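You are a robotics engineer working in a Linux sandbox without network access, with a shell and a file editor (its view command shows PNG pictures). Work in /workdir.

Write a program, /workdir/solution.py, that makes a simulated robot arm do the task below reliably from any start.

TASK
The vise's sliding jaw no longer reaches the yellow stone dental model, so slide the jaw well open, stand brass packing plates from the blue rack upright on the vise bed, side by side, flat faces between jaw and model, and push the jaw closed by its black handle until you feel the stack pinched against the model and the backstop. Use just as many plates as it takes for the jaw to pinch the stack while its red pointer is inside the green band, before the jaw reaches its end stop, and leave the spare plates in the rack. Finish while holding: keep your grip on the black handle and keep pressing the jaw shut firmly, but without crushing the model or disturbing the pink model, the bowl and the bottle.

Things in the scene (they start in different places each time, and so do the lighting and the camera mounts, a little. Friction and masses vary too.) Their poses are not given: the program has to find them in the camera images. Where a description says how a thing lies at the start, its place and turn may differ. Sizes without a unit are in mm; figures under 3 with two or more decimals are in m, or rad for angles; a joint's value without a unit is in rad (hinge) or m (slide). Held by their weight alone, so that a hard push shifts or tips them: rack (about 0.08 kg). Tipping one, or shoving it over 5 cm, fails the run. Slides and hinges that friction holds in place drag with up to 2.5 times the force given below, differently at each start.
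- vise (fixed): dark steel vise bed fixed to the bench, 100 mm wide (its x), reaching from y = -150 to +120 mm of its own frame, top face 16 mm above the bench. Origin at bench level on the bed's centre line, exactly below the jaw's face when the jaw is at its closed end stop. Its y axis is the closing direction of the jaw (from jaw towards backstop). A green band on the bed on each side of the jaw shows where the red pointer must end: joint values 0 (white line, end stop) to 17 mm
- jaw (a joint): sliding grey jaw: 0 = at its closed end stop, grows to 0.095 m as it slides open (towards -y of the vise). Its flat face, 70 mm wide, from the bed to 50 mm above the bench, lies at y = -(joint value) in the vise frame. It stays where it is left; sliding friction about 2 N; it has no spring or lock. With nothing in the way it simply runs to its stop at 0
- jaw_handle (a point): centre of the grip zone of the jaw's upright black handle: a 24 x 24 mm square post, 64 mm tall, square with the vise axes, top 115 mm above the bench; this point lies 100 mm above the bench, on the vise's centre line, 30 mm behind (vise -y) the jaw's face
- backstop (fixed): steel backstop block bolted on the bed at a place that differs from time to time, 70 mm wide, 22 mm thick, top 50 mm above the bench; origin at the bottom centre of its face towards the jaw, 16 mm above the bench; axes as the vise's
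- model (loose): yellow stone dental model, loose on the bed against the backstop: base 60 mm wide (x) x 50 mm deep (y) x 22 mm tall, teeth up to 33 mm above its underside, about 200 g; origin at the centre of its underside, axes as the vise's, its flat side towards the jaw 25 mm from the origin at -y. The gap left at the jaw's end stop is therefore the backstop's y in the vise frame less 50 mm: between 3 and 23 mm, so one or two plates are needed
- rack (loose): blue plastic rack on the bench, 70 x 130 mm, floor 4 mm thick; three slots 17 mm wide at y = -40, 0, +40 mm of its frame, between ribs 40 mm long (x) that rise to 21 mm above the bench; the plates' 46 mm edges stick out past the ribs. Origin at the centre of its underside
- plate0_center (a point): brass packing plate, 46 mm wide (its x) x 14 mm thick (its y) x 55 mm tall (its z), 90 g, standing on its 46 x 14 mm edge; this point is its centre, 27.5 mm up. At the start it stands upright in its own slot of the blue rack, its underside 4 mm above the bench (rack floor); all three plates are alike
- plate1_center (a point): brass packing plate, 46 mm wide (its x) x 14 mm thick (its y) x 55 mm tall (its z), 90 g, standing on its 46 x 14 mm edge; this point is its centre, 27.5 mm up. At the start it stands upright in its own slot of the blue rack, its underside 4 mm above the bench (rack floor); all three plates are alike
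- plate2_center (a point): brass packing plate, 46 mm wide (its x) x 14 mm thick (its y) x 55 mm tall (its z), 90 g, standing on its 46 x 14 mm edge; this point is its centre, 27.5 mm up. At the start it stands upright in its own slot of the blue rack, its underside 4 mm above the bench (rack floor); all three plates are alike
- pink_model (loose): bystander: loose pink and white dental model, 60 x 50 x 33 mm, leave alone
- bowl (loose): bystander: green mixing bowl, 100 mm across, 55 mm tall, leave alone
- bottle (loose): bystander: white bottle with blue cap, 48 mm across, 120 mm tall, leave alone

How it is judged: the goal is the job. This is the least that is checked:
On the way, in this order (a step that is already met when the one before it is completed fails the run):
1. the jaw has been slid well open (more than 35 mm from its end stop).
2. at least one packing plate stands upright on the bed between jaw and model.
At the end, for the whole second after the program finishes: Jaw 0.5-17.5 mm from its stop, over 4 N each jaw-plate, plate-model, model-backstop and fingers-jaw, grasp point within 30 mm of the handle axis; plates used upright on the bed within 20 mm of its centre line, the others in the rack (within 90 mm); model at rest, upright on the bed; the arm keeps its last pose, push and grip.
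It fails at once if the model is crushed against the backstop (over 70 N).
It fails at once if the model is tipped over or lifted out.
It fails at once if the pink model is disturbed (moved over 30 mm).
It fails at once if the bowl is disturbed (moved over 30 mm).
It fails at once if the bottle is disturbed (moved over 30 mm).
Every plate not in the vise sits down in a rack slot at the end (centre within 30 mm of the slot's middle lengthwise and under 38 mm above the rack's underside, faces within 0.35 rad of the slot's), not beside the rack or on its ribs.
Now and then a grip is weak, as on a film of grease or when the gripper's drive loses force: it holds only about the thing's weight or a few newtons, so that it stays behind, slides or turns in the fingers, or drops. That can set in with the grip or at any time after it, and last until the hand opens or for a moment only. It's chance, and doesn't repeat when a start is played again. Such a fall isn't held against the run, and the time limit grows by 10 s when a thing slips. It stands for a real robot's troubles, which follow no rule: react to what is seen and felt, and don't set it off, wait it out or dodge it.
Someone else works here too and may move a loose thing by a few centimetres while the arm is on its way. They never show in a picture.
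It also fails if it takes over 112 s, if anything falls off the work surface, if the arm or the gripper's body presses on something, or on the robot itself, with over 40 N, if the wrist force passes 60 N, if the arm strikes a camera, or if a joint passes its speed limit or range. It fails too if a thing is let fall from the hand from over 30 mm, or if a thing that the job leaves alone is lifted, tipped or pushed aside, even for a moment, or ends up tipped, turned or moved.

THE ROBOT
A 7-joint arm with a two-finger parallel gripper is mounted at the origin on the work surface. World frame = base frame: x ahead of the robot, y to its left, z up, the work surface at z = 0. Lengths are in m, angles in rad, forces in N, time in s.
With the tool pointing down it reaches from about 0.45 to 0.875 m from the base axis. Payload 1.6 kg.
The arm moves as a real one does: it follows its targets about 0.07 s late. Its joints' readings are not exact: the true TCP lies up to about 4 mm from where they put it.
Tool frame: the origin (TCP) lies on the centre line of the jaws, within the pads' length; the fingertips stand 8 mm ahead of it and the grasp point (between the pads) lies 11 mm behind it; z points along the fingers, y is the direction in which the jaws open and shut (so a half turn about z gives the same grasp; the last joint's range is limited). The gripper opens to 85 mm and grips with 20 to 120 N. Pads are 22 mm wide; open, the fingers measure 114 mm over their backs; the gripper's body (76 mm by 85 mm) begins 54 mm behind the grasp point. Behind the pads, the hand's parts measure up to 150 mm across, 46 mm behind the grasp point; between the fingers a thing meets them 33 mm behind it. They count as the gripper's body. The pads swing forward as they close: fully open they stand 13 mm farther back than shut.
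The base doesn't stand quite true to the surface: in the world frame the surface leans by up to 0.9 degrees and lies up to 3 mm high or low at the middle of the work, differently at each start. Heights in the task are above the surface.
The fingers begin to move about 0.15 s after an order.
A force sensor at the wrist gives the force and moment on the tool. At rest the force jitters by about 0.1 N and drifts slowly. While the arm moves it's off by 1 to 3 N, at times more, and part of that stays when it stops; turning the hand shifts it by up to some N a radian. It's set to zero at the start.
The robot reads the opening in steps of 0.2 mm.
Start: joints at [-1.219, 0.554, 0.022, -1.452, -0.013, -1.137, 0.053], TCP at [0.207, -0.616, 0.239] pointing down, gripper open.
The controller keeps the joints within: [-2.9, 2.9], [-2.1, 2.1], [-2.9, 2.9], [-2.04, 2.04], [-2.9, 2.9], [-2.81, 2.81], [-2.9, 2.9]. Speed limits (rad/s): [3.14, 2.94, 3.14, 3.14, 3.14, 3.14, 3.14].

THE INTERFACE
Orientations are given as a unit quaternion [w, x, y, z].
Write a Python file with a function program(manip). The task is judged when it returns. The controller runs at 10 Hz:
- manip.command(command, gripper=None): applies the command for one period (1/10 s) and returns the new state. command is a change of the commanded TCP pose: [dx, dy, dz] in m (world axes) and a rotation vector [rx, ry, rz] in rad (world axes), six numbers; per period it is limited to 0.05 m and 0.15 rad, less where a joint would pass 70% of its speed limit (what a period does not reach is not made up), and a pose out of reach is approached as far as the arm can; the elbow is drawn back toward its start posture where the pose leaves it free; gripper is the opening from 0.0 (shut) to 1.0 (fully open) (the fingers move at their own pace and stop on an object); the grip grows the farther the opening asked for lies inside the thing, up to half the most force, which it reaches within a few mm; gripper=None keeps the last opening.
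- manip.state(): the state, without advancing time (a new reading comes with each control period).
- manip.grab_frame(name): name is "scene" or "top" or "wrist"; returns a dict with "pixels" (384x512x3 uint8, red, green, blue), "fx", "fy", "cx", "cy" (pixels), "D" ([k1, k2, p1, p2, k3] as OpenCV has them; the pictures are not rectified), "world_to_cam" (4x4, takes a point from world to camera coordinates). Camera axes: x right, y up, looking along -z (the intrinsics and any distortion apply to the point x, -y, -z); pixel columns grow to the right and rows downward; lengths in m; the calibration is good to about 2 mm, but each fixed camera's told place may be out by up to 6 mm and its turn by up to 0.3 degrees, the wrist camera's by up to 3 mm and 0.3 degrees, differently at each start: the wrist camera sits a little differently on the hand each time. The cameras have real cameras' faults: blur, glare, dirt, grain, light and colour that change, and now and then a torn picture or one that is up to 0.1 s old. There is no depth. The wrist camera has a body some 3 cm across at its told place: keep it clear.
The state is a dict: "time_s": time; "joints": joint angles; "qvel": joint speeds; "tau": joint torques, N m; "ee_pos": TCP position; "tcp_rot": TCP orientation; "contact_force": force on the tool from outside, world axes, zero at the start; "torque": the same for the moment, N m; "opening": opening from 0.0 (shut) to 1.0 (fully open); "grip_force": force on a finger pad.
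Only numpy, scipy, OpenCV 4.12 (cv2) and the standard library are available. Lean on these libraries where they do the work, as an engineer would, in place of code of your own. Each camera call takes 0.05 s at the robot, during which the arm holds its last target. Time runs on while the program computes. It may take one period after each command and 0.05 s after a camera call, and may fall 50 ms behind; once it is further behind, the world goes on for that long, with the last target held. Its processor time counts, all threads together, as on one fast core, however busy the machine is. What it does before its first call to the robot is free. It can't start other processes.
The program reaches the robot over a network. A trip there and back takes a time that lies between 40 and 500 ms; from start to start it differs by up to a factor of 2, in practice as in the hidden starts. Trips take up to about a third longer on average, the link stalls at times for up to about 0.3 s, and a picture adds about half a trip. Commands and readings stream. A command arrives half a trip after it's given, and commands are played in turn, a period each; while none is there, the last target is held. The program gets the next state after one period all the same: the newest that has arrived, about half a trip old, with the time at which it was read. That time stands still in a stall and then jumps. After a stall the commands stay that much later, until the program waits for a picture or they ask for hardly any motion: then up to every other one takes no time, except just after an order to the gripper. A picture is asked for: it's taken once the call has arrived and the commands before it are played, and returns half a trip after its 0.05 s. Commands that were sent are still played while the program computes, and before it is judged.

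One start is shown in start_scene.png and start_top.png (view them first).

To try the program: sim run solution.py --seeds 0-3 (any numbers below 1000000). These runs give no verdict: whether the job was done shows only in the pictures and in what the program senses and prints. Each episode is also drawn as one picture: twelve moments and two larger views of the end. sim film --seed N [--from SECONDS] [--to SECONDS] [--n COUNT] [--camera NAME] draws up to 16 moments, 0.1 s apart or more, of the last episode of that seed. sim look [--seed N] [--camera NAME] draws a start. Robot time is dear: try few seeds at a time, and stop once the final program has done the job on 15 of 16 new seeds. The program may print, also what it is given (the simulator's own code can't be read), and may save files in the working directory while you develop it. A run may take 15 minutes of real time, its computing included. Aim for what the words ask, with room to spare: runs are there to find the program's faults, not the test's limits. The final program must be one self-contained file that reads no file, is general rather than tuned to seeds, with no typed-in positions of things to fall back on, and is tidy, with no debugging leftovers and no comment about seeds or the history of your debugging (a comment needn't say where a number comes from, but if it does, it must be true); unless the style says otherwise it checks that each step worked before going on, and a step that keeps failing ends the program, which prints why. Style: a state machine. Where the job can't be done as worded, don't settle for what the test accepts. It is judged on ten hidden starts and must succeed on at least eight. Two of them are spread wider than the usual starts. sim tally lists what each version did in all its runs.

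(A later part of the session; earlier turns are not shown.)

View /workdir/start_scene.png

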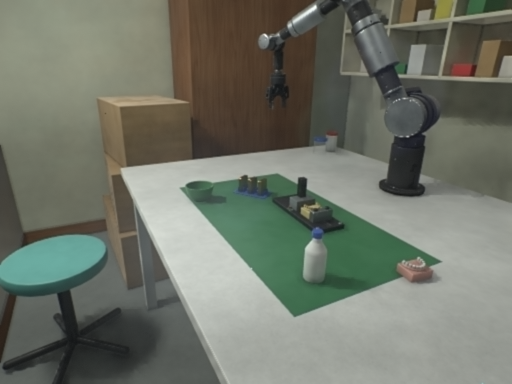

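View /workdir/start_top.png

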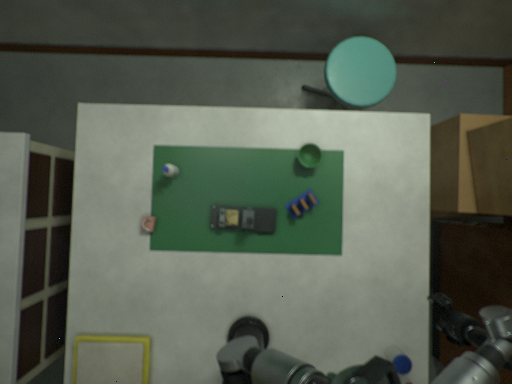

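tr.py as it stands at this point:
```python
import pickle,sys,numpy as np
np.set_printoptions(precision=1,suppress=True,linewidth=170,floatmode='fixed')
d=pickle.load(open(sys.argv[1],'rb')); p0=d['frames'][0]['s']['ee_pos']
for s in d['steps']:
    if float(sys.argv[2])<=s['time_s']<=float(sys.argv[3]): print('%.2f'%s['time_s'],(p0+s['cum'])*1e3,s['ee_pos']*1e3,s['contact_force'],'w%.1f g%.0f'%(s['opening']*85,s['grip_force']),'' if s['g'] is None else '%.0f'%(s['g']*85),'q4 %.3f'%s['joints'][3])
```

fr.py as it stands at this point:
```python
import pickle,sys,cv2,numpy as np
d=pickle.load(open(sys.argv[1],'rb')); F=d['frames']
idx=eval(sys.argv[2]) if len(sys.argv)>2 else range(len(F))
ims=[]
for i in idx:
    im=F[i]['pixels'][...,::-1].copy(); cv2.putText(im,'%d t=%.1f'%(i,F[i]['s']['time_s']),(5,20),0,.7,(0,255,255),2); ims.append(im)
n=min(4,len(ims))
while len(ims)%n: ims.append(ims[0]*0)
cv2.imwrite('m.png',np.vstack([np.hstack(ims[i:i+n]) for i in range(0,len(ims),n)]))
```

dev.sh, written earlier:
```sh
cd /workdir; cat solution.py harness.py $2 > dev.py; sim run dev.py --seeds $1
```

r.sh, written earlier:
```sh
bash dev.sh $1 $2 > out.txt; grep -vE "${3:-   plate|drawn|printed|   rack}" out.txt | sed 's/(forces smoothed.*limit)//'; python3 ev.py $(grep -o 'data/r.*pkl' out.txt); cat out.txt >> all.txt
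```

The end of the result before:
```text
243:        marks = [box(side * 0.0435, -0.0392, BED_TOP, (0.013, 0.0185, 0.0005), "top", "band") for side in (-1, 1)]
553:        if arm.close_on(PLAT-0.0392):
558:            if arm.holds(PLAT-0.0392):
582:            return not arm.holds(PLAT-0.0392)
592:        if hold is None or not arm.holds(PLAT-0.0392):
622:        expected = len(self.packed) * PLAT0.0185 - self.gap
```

```bash
cd /workdir; sed -i 's/PLAT-0.0392/PLATE[0]/; s/PLAT0.0185/PLATE[1]/' solution.py; grep -n "PLAT[^E]\|PLATE\[2\]" solution.py | head -20; sed -i 's/^cd \/workdir; cat/cd \/workdir; python3 -m py_compile solution.py || exit; cat/' dev.sh
```

```text
305:        return [Box(tool + tool_axes @ v[:3] - axes[:, 2] * PLATE[2] / 2, axes, PLATE, "all")]
550:        grasp = plate.world(0, 0, PLATE[2] - GRIP_DEPTH - PAD_BACK)
574:        height = CARRY_CLEARANCE + PLATE[2] - GRIP_DEPTH - PAD_BACK
597:        arm.touch_down(vise.world(x, y, BED_TOP + PLATE[2] / 2) - attitude.apply(hold[:3] * [1, 0, 1]), attitude)
```

```bash
cd /workdir; bash r.sh 4-11
```

```text
seed 4: ran (36.74 s, 1.03 s of it while the program computed)
  peaks : {'wrist_N': 16.0, 'joint_speed': 0.48}
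      0.0 s  survey
      0.0 s  inspect_vise
       vise [ 0.5689  0.1747 -0.0011 -0.2517  0.0073  0.011   0.0009  0.0003 -0.0124 -0.0008 -0.0018] 0.8364197530864198
      4.7 s  open_jaw
      8.3 s  inspect_vise
       vise [ 0.5689  0.1747 -0.0014 -0.2512  0.0791  0.0108  0.0006  0.0007 -0.0005 -0.0005 -0.002 ] 0.8485714285714285
     10.1 s  inspect_rack
     12.8 s  pick_plate
       hold 2.521542827606201 [-0.01  -0.001  0.003 -0.36 ] [-0.0089 -0.0021  0.0014 -0.3856] 0.8
             setback: no firm grip on the plate
     20.5 s  pick_plate
       hold 2.57322135925293 [-0.008  -0.0025  0.003  -0.3   ] [-0.0066 -0.0023  0.0018 -0.3161] 0.803030303030303
             setback: no firm grip on the plate
     25.3 s  pick_plate
       hold 2.562876615524292 [-0.007  -0.0025  0.003  -0.3   ] [-0.0067 -0.0025  0.0025 -0.301 ] 0.859375
             setback: no firm grip on the plate
     30.1 s  pick_plate
       hold 2.4024600124359132 [-0.009 -0.001  0.006 -0.3  ] [-0.0066 -0.0025  0.0026 -0.2969] 0.6865671641791045
             setback: no firm grip on the plate
    Giving up: no firm grip on the plate
    LOG data/r22435302.pkl
seed 5: ran (36.53 s, 0.95 s of it while the program computed)
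  peaks : {'wrist_N': 35.04, 'joint_speed': 0.45}
      0.0 s  survey
      0.0 s  inspect_vise
       vise [ 0.4669  0.2544 -0.0007 -0.1324  0.0084  0.0099 -0.0066  0.0002  0.0054  0.0006  0.0007] 0.8006042296072508
      4.7 s  open_jaw
      8.6 s  inspect_vise
       vise [ 0.4672  0.2539 -0.0007 -0.1297  0.0781  0.0101 -0.0037  0.0002  0.0039  0.0009  0.0007] 0.8742857142857143
     10.4 s  inspect_rack
     13.1 s  pick_plate
       hold 2.4713517494201658 [-0.004   0.0005  0.006  -0.06  ] [-0.0024 -0.0004  0.0057 -0.0176] 0.9444444444444444
     17.1 s  carry_plate
     20.6 s  set_plate
       hold 3.435730457305908 [-0.001 -0.001  0.006 -0.   ] [-0.0013 -0.0008  0.0059  0.0084] 0.9444444444444444
       touch -0.00020310434508905711
     25.1 s  inspect_vise
       vise [ 0.4672  0.2534 -0.0007 -0.1303  0.0783  0.01   -0.0036  0.0004 -0.003   0.0009  0.0008] 0.8649425287356322
     28.0 s  close_jaw
       vise [ 0.4667  0.2536  0.0003 -0.1282  0.0045  0.0101 -0.009   0.0001 -0.0016 -0.0002  0.0022] 0.7593582887700535
       FINAL n 1 gaps [0.0099 0.0101 0.01  ] expected 0.003951987789853527 felt 0.005523585818888843 seen 0.004464720731146942 20.337612553840444 71.14825601689517
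    LOG data/r22435088.pkl
seed 6: ran (53.06 s, 1.33 s of it while the program computed)
  peaks : {'wrist_N': 23.71, 'joint_speed': 0.45}
      0.0 s  survey
      0.0 s  inspect_vise
       vise [ 0.5982  0.17    0.0039 -0.0733  0.003   0.0157  0.0012  0.0001 -0.0038 -0.0007 -0.0015] 0.8683385579937304
      4.8 s  open_jaw
      8.8 s  inspect_vise
       vise [ 0.5981  0.1699  0.0036 -0.0768  0.0791  0.0157  0.0012  0.0003 -0.0007 -0.0009 -0.0007] 0.88
     10.7 s  inspect_rack
     13.5 s  pick_plate
       hold 2.409086717605591 [-0.006 -0.001  0.006 -0.12 ] [-0.0054 -0.0009  0.0062 -0.1135] 0.8194444444444444
     17.8 s  carry_plate
     21.1 s  set_plate
       hold 3.077177047729492 [-0.002 -0.001  0.006 -0.   ] [-0.0026 -0.0009  0.0063  0.0026] 0.8611111111111112
       touch -0.0004948865765166746
     26.0 s  inspect_rack
     29.0 s  pick_plate
       hold 2.276836759567261 [ 0.002 -0.001  0.003  0.06 ] [ 0.0009 -0.0013  0.0039  0.0468] 0.6805555555555556
     33.0 s  carry_plate
     36.2 s  set_plate
       hold 2.974124557495117 [-0.    -0.001  0.003 -0.06 ] [-0.0017 -0.0006  0.0054 -0.0347] 0.9583333333333334
       touch -8.317216169118069e-06
     41.4 s  inspect_vise
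       vise [ 0.5981  0.1692  0.0039 -0.0783  0.0787  0.0159  0.0016  0.0001  0.0033 -0.0009 -0.001 ] 0.8571428571428571
     44.5 s  close_jaw
       vise [ 0.598   0.1697  0.0046 -0.0783  0.0125  0.0155 -0.0016  0.0003 -0.0015 -0.0007 -0.0012] 0.7736842105263158
       FINAL n 2 gaps [0.0157 0.0157 0.0159] expected 0.012322210206988201 felt 0.012917618210922271 seen 0.012513013748850145 19.183344301539325 63.308011293411255
    LOG data/r22436356.pkl
seed 7: ran (55.61 s, 1.44 s of it while the program computed)
  peaks : {'wrist_N': 13.12, 'joint_speed': 0.46}
      0.0 s  survey
      0.0 s  inspect_vise
       vise [ 0.6509  0.127   0.0025 -0.1637  0.0063  0.0203  0.0022 -0.0004  0.005   0.0003  0.0009] 0.939297124600639
      4.6 s  open_jaw
      8.7 s  inspect_vise
       vise [ 0.6506  0.1266  0.0024 -0.1635  0.0757  0.0202  0.002  -0.      0.0075  0.0005 -0.    ] 0.9485714285714286
     10.4 s  inspect_rack
     13.3 s  pick_plate
       hold 1.9012142686843871 [-0.01   -0.0025  0.006  -0.24  ] [-0.0076 -0.003   0.0027 -0.2686] 0.5714285714285714
             setback: no firm grip on the plate
     20.9 s  pick_plate
       hold 1.8389896554946898 [-0.01   -0.0025  0.003  -0.36  ] [-0.0097 -0.003   0.0014 -0.3738] 0.6557377049180327
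             setback: no firm grip on the plate
     25.6 s  pick_plate
       hold 1.9189960956573484 [-0.004  -0.0025  0.006  -0.    ] [-0.0013 -0.0028  0.0033  0.0083] 0.7692307692307693
     28.4 s  carry_plate
     33.3 s  set_plate
       hold 3.231065273284912 [-0.003  -0.0025  0.006  -0.    ] [-0.0026 -0.0022  0.0045  0.0004] 0.8888888888888888
       touch 4.391629551338261e-05
     38.8 s  inspect_rack
     41.8 s  pick_plate
       hold 2.0484757957458495 [-0.01   -0.0025  0.     -0.48  ] [-0.0115 -0.003   0.0009 -0.4559] 0.8
             setback: no firm grip on the plate
     49.5 s  pick_plate
       hold 1.897295991897583 [-0.01   -0.0025  0.003  -0.36  ] [-0.0096 -0.0029  0.0018 -0.3641] 0.6935483870967742
             setback: no firm grip on the plate
    Giving up: no firm grip on the plate
    LOG data/r22436594.pkl
seed 8: ran (45.24 s, 1.12 s of it while the program computed)
  peaks : {'wrist_N': 28.16, 'joint_speed': 0.4}
      0.0 s  survey
      0.0 s  inspect_vise
       vise [ 0.5298  0.1851 -0.0003  0.1671  0.0038  0.011  -0.0031  0.0004  0.0044 -0.0004 -0.0014] 0.9125
      5.0 s  open_jaw
      9.2 s  inspect_vise
       vise [ 0.5299  0.1851 -0.0008  0.1676  0.0787  0.0108 -0.0031  0.0004  0.001  -0.     -0.0015] 0.9171428571428571
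     11.3 s  inspect_rack
     14.2 s  pick_plate
       hold 2.6419771976470945 [-0.002  -0.0025  0.003  -0.06  ] [-0.0013 -0.0028  0.0038 -0.0234] 0.9692307692307692
             setback: no firm grip on the plate
     20.5 s  pick_plate
       hold 2.535264730453491 [-0.001  -0.0025  0.003  -0.    ] [-0.0014 -0.0026  0.004  -0.0171] 0.9393939393939394
     24.4 s  carry_plate
     27.9 s  set_plate
       hold 3.4230636425018313 [-0.002  -0.0025  0.006   0.06  ] [-0.0019 -0.0029  0.0052 -0.0039] 1.0
       touch 0.0004120327500243409
     33.2 s  inspect_vise
       vise [ 0.5297  0.1847 -0.0009  0.1676  0.0788  0.0109 -0.003   0.0004  0.0026  0.0002 -0.0012] 0.9398280802292264
     36.3 s  close_jaw
       vise [ 0.5293  0.1848 -0.      0.1694  0.0026  0.0111 -0.0025  0.0003 -0.005  -0.0011 -0.0019] 0.783068783068783
       FINAL n 1 gaps [0.011  0.0108 0.0109] expected 0.0030946966472314916 felt 0.004298681031883689 seen 0.0025913024808451573 20.13457486217815 61.69464647769928
    LOG data/r22438281.pkl
seed 9: ran (59.69 s, 1.48 s of it while the program computed)
  peaks : {'wrist_N': 15.07, 'joint_speed': 0.41}
      0.0 s  survey
      0.0 s  inspect_vise
       vise [ 0.612   0.1133 -0.001   0.1621  0.0023  0.0216 -0.0039  0.0002  0.003  -0.0001 -0.0034] 0.88125
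      4.4 s  open_jaw
      8.3 s  inspect_vise
       vise [ 0.6116  0.1134 -0.0025  0.1613  0.0819  0.0216 -0.004   0.      0.0037  0.0006 -0.0019] 0.8853868194842407
     10.2 s  inspect_rack
     12.6 s  pick_plate
       hold 2.3438732624053955 [-0.004   0.0005  0.009  -0.    ] [-0.0021  0.      0.0055 -0.0045] 0.9861111111111112
     16.2 s  carry_plate
     19.4 s  set_plate
       hold 3.5958659648895264 [-0.002 -0.001  0.006 -0.   ] [-0.0024 -0.0004  0.0056 -0.0093] 1.0
       touch 0.00028285755763157727
     24.6 s  inspect_rack
     27.9 s  pick_plate
       hold 2.306747562408447 [-0.005   0.0005  0.006  -0.06  ] [-0.0021 -0.0001  0.0044 -0.0188] 0.8055555555555556
     31.7 s  carry_plate
     34.8 s  set_plate
       hold 3.235396146774292 [-0.005   0.0005  0.009  -0.    ] [-0.0026 -0.0001  0.0054 -0.0172] 1.0
       touch -0.0009694523996473386
     40.2 s  inspect_vise
       vise [ 0.6114  0.1129 -0.0022  0.162  -0.0141  0.0216 -0.0042  0.0002  0.0049 -0.0001 -0.0027] 0.73
     43.1 s  close_jaw
             setback: no firm grip on the handle
     45.7 s  inspect_vise
       vise [ 0.6115  0.1132 -0.0021  0.1593 -0.0053  0.0215 -0.004   0.0001 -0.001  -0.0001 -0.0025] 0.6904761904761905
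     47.3 s  close_jaw
             setback: no firm grip on the handle
     49.9 s  inspect_vise
       vise [ 0.6117  0.1133 -0.0021  0.1616 -0.0056  0.0217 -0.0041  0.     -0.0017 -0.     -0.0023] 0.6564625850340136
     51.3 s  close_jaw
             setback: no firm grip on the handle
     54.1 s  inspect_vise
       vise [ 0.6116  0.1132 -0.0019  0.1607 -0.0155  0.0216 -0.004   0.     -0.0068  0.0001 -0.0027] 0.7015873015873015
     55.6 s  close_jaw
             setback: no firm grip on the handle
    Giving up: no firm grip on the handle
    LOG data/r22439282.pkl
seed 10: ran (38.49 s, 0.9 s of it while the program computed)
  peaks : {'wrist_N': 28.46, 'joint_speed': 0.49}
      0.0 s  survey
      0.0 s  inspect_vise
       vise [ 0.6608  0.2033 -0.001  -0.2066  0.0106  0.0052 -0.0001  0.0002 -0.0116 -0.0008 -0.001 ] 0.8871473354231975
      5.1 s  open_jaw
      9.2 s  inspect_vise
       vise [ 0.6613  0.2033 -0.001  -0.2099  0.0749  0.0052 -0.0003  0.0003 -0.0032 -0.0006 -0.0007] 0.9085714285714286
     11.2 s  inspect_rack
     14.0 s  pick_plate
       hold 3.2472325630187986 [-0.001 -0.004  0.003 -0.06 ] [-0.0017 -0.0038  0.0051 -0.0213] 1.0
     18.3 s  carry_plate
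     21.7 s  set_plate
       hold 3.3971214294433594 [-0.001 -0.004  0.003 -0.   ] [-0.0019 -0.0038  0.0058 -0.0041] 1.0
       touch 0.0014045350655362485
     27.1 s  inspect_vise
       vise [ 0.6612  0.2028 -0.0009 -0.2098  0.0748  0.0053 -0.0003  0.0001 -0.0083 -0.0005 -0.0005] 0.8908045977011494
     30.1 s  close_jaw
       vise [ 0.6604  0.2034 -0.0002 -0.2123  0.0088  0.0051 -0.      0.0004 -0.0077 -0.0009 -0.0015] 0.7947368421052632
       FINAL n 1 gaps [0.0052 0.0052 0.0053] expected 0.00875206478725547 felt 0.011609034893505357 seen 0.008832574917438626 19.12065787670724 63.29518139362335
    LOG data/r22438884.pkl
seed 11: ran (55.04 s, 1.28 s of it while the program computed)
  peaks : {'wrist_N': 19.27, 'joint_speed': 0.4}
      0.0 s  survey
      0.0 s  inspect_vise
       vise [ 0.4228  0.2351 -0.007  -0.2839  0.01    0.0218  0.0039  0.0001 -0.0059 -0.0002 -0.0018] 0.8798798798798799
      4.7 s  open_jaw
      8.4 s  inspect_vise
       vise [ 0.4225  0.234  -0.0086 -0.2843  0.0815  0.0219  0.0008  0.0002  0.0062  0.0006 -0.001 ] 0.8137535816618912
     10.2 s  inspect_rack
     13.3 s  pick_plate
       hold 2.454720510482788 [-0.002 -0.001  0.003 -0.12 ] [-0.0006 -0.0012  0.0048 -0.0319] 0.8611111111111112
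     17.4 s  carry_plate
     21.2 s  set_plate
       hold 3.471890687942505 [-0.    -0.001  0.003 -0.   ] [-0.0011 -0.001   0.0057 -0.0101] 0.9861111111111112
       touch 0.0022028707609583267
     26.2 s  inspect_rack
     29.9 s  pick_plate
       hold 2.295169240951538 [-0.002 -0.001  0.006 -0.06 ] [-0.0005 -0.0014  0.0049 -0.0324] 0.9722222222222222
     33.4 s  carry_plate
     37.4 s  set_plate
       hold 3.4584996700286865 [-0.    -0.001  0.003 -0.   ] [-0.0011 -0.0008  0.0059 -0.0184] 0.9583333333333334
       touch 0.002374936870639492
     43.0 s  inspect_vise
       vise [ 0.4228  0.2341 -0.0078 -0.2851  0.0812  0.0219  0.0039  0.     -0.0022  0.0004 -0.0012] 0.8501529051987767
     46.0 s  close_jaw
       vise [ 0.422   0.2333 -0.0063 -0.2809  0.0055  0.026   0.0045 -0.0005  0.0115 -0.0006 -0.0012] 0.8219895287958116
       FINAL n 2 gaps [0.0218 0.0219 0.0219] expected 0.0061149994858782745 felt 0.006107976934857873 seen 0.005520503044882011 18.809877523260305 60.68757176399231
    LOG data/r22439993.pkl
8 run
data/r22435302.pkl []
data/r22435088.pkl []
data/r22436356.pkl []
data/r22436594.pkl []
data/r22438281.pkl ['17.6-19.3 g11 w45.6']
data/r22439282.pkl []
data/r22438884.pkl []
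data/r22439993.pkl []
```

```bash
cd /workdir; cat > pk.py <<'E'
import pickle,sys,numpy as np
np.set_printoptions(precision=0,suppress=True)
for fn in sys.argv[1:]:
    S=pickle.load(open(fn,'rb'))['steps']; o=[];last=-9
    for s in S:
        f=s['contact_force']
        if np.linalg.norm(f)>12 and s['time_s']>last+1.5:
            W=[x for x in S if 0<=x['time_s']-s['time_s']<1.5]; m=max(W,key=lambda x:np.linalg.norm(x['contact_force'])); o.append('%.1f %s'%(m['time_s'],m['contact_force'])); last=s['time_s']
    print(fn,o)
E
python3 pk.py $(grep -o 'data/r.*pkl' out.txt); python3 tr.py data/r22435088.pkl 21.5 24; python3 tr.py data/r22438884.pkl 31.5 38.5 | awk 'NR%2'; python3 fr.py data/r22436594.pkl '[5,6,7,8,9,10,11,12]'
```

View /workdir/m.png

```text
data/r22435302.pkl ['7.9 [-3.  4. 15.]', '22.6 [-5.  2. 37.]', '27.4 [ 3. -3. 13.]', '32.3 [ 2. -3. 13.]']
data/r22435088.pkl ['7.3 [-3.  5. 11.]', '23.6 [-4. -2. 20.]', '33.9 [ -7. -15.  15.]', '34.8 [ -9. -23.  25.]']
data/r22436356.pkl ['6.9 [-4.  3. 20.]', '8.4 [-5.  5. 12.]', '24.7 [-3. -1. 14.]', '51.2 [ -6. -18.  13.]']
data/r22436594.pkl ['7.3 [-4.  6. 12.]', '18.2 [ 1.  1. 14.]', '22.8 [ 3. -3. 12.]', '46.8 [ 2.  2. 13.]', '51.5 [ 1.  1. 13.]']
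data/r22438281.pkl ['8.1 [-6.  4. 16.]', '31.6 [-5.  2. 28.]', '43.2 [  6. -19.   2.]']
data/r22439282.pkl ['7.6 [-6.  4. 10.]', '15.3 [-4.  3. 27.]', '38.6 [-4.  1. 13.]']
data/r22438884.pkl ['7.2 [-5.  1. 22.]', '25.1 [-2. -0. 15.]', '36.5 [ -9. -20.  17.]']
data/r22439993.pkl ['8.0 [-4.  5. 14.]', '16.2 [ 1.  2. 13.]', '24.8 [-2. -0. 14.]', '32.5 [ 1.  2. 13.]', '41.2 [-2.  1. 14.]', '53.2 [ -4. -16.  10.]']
21.59 [464.6 247.5  75.5] [465.1 247.6  89.7] [ 0.1 -1.4 -0.5] w44.9 g61  q4 -1.918
21.69 [464.6 247.8  68.3] [464.7 247.5  82.6] [ 0.1 -1.4 -0.5] w44.9 g61  q4 -1.921
21.78 [464.6 248.0  61.9] [464.4 247.6  75.4] [ 0.6 -1.0 -0.3] w44.9 g61  q4 -1.923
21.89 [464.6 248.1  57.4] [464.3 247.7  67.3] [ 0.3 -1.0 -0.7] w44.9 g61  q4 -1.926
22.00 [464.6 248.2  55.7] [464.2 247.8  60.8] [ 0.1 -1.7 -0.9] w44.9 g61  q4 -1.928
22.10 [464.6 248.2  55.7] [464.4 248.0  57.0] [ 0.6 -1.2 -1.2] w44.9 g61  q4 -1.929
22.18 [464.6 248.2  55.0] [464.4 248.0  55.5] [ 0.4 -1.1 -1.0] w44.9 g61  q4 -1.930
22.29 [464.6 248.2  54.3] [464.3 248.0  55.4] [ 0.0 -1.1 -0.9] w44.9 g61  q4 -1.930
22.39 [464.6 248.2  53.6] [464.6 248.1  55.4] [ 0.3 -1.2 -0.7] w44.9 g61  q4 -1.930
22.48 [464.6 248.2  52.9] [464.6 248.2  54.9] [ 0.1 -1.3 -0.8] w44.9 g61  q4 -1.930
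22.59 [464.6 248.2  52.3] [464.4 248.1  53.8] [ 0.1 -1.4 -0.8] w44.9 g61  q4 -1.930
22.68 [464.6 248.2  51.6] [464.4 248.1  53.1] [ 0.1 -1.1 -0.8] w44.9 g61  q4 -1.930
22.80 [464.6 248.2  50.9] [464.3 248.0  52.2] [ 0.2 -1.2 -0.8] w44.9 g61  q4 -1.930
22.90 [464.6 248.2  50.2] [464.3 248.0  51.5] [ 0.1 -1.2 -0.8] w44.9 g61  q4 -1.930
22.99 [464.6 248.2  49.5] [464.3 248.0  50.9] [ 0.2 -1.1 -0.9] w44.9 g61  q4 -1.930
23.09 [464.6 248.2  48.8] [464.3 248.0  50.2] [ 0.3 -1.4 -1.0] w44.9 g61  q4 -1.930
23.19 [464.6 248.2  48.1] [464.3 248.0  49.5] [ 0.1 -1.0 -0.9] w44.9 g61  q4 -1.930
23.29 [464.6 248.2  47.4] [464.4 248.0  49.0] [-0.1 -1.2 -0.8] w44.9 g61  q4 -1.930
23.40 [464.6 248.2  46.7] [464.6 248.1  48.5] [-1.2 -1.7  8.2] w44.9 g62  q4 -1.929
23.50 [464.6 248.2  47.2] [465.0 248.2  48.5] [-2.2 -1.7 14.1] w44.9 g63  q4 -1.928
23.60 [464.6 248.2  47.2] [465.4 248.3  48.4] [-3.5 -2.1 20.4] w44.9 g64 66 q4 -1.928
23.69 [464.6 248.2  47.2] [465.5 248.3  48.5] [-2.0 -2.0 14.4] w44.9 g63 66 q4 -1.928
23.80 [464.6 248.2  47.2] [465.5 248.3  48.5] [-1.2 -1.9 11.1] w44.9 g63 66 q4 -1.928
23.90 [464.6 248.2  47.2] [465.3 248.5  47.9] [ 0.0 -1.3 -0.0] w55.7 g0 66 q4 -1.928
24.00 [464.6 248.2  47.2] [465.0 248.5  47.3] [ 0.1 -1.4 -0.2] w66.0 g0 66 q4 -1.928
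31.50 [639.1  99.3  88.1] [639.0 100.2 103.8] [-0.5 -0.9 -0.4] w59.9 g0  q4 -1.542
31.72 [639.1  99.3  88.1] [638.2  99.4  86.1] [-0.1 -0.5 -0.3] w59.9 g0  q4 -1.553
31.89 [639.1  99.3  88.1] [639.1  99.3  87.6] [ 0.3 -0.6 -0.0] w59.9 g0 8 q4 -1.555
32.11 [639.1  99.3  88.1] [639.2  99.4  88.2] [ 0.2 -0.5  0.0] w59.9 g0 8 q4 -1.557
32.32 [639.1  99.3  88.1] [639.1  99.3  88.1] [ 0.3 -0.7 -0.2] w45.6 g0 8 q4 -1.559
32.52 [639.1  99.3  88.1] [639.0  98.8  88.4] [-0.1 -3.0 -0.5] w23.3 g61 8 q4 -1.561
32.68 [639.2  99.6  88.1] [639.1  98.8  88.3] [-1.2 -2.7  3.0] w23.3 g62  q4 -1.563
32.91 [639.7 101.8  88.1] [639.1  98.8  88.3] [-1.5 -3.8  4.2] w23.3 g62  q4 -1.565
33.11 [640.5 105.8  88.1] [639.1  99.1  88.3] [-2.6 -4.5  5.1] w23.3 g62  q4 -1.566
33.29 [641.7 111.3  88.1] [639.5 101.0  88.3] [-0.9 -4.8  7.8] w23.3 g63  q4 -1.565
33.51 [643.1 117.8  88.1] [640.2 104.3  88.4] [-1.3 -5.1 -0.3] w23.3 g62  q4 -1.563
33.70 [644.6 125.0  88.1] [641.6 110.8  88.4] [-1.9 -4.9  2.5] w23.3 g62  q4 -1.557
33.89 [646.2 132.5  88.1] [643.3 118.3  88.4] [-2.1 -4.8  3.5] w23.3 g62  q4 -1.550
34.10 [647.8 139.9  88.1] [645.0 126.2  88.4] [-2.0 -5.3  5.5] w23.3 g62  q4 -1.542
34.32 [649.2 146.8  88.1] [646.8 134.4  88.5] [-2.4 -4.8  5.6] w23.3 g62  q4 -1.533
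34.52 [650.5 152.9  88.1] [648.3 141.8  88.5] [-1.9 -4.9  5.5] w23.3 g62  q4 -1.525
34.71 [651.6 157.7  88.1] [649.8 148.3  88.5] [-2.0 -4.6  5.8] w23.3 g62  q4 -1.518
34.92 [652.2 160.8  88.1] [651.1 154.4  88.5] [-2.1 -4.7  6.0] w23.3 g62  q4 -1.511
35.11 [652.5 162.0  88.1] [652.0 158.7  88.5] [-2.1 -5.3  5.7] w23.3 g62  q4 -1.506
35.32 [652.8 163.3  88.1] [652.4 160.5  88.6] [-3.0 -8.6  6.6] w23.3 g62  q4 -1.503
35.52 [653.0 164.3  88.1] [652.4 160.5  88.6] [ -3.1 -12.8   6.5] w23.3 g62  q4 -1.503
35.67 [653.1 165.0  88.1] [652.4 160.5  88.6] [ -3.5 -16.2   6.9] w23.3 g62  q4 -1.502
35.92 [653.2 165.4  88.1] [652.4 160.5  88.6] [ -5.0 -18.4   8.1] w23.3 g62  q4 -1.502
36.12 [653.3 165.7  88.1] [652.4 160.5  88.6] [ -6.2 -19.4  10.5] w23.3 g62  q4 -1.502
36.30 [653.3 165.8  88.1] [652.4 160.5  88.6] [ -7.4 -20.1  13.3] w23.3 g63  q4 -1.502
36.52 [653.3 165.9  88.1] [652.3 160.5  88.6] [ -8.6 -20.5  17.0] w23.3 g63  q4 -1.502
```

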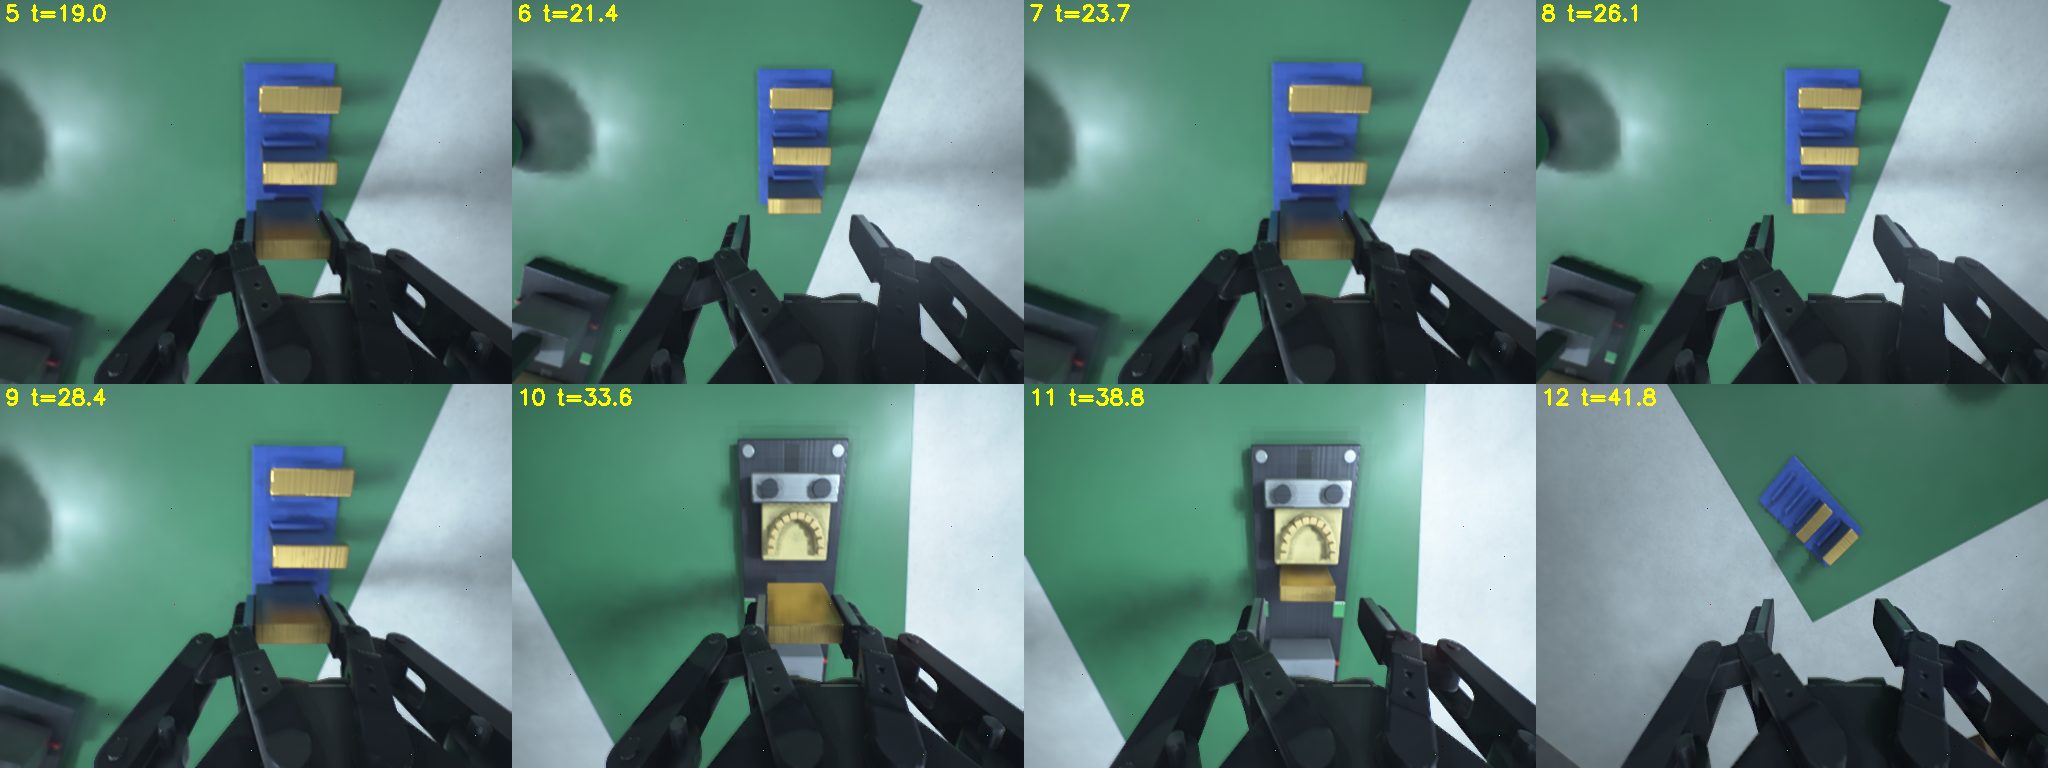

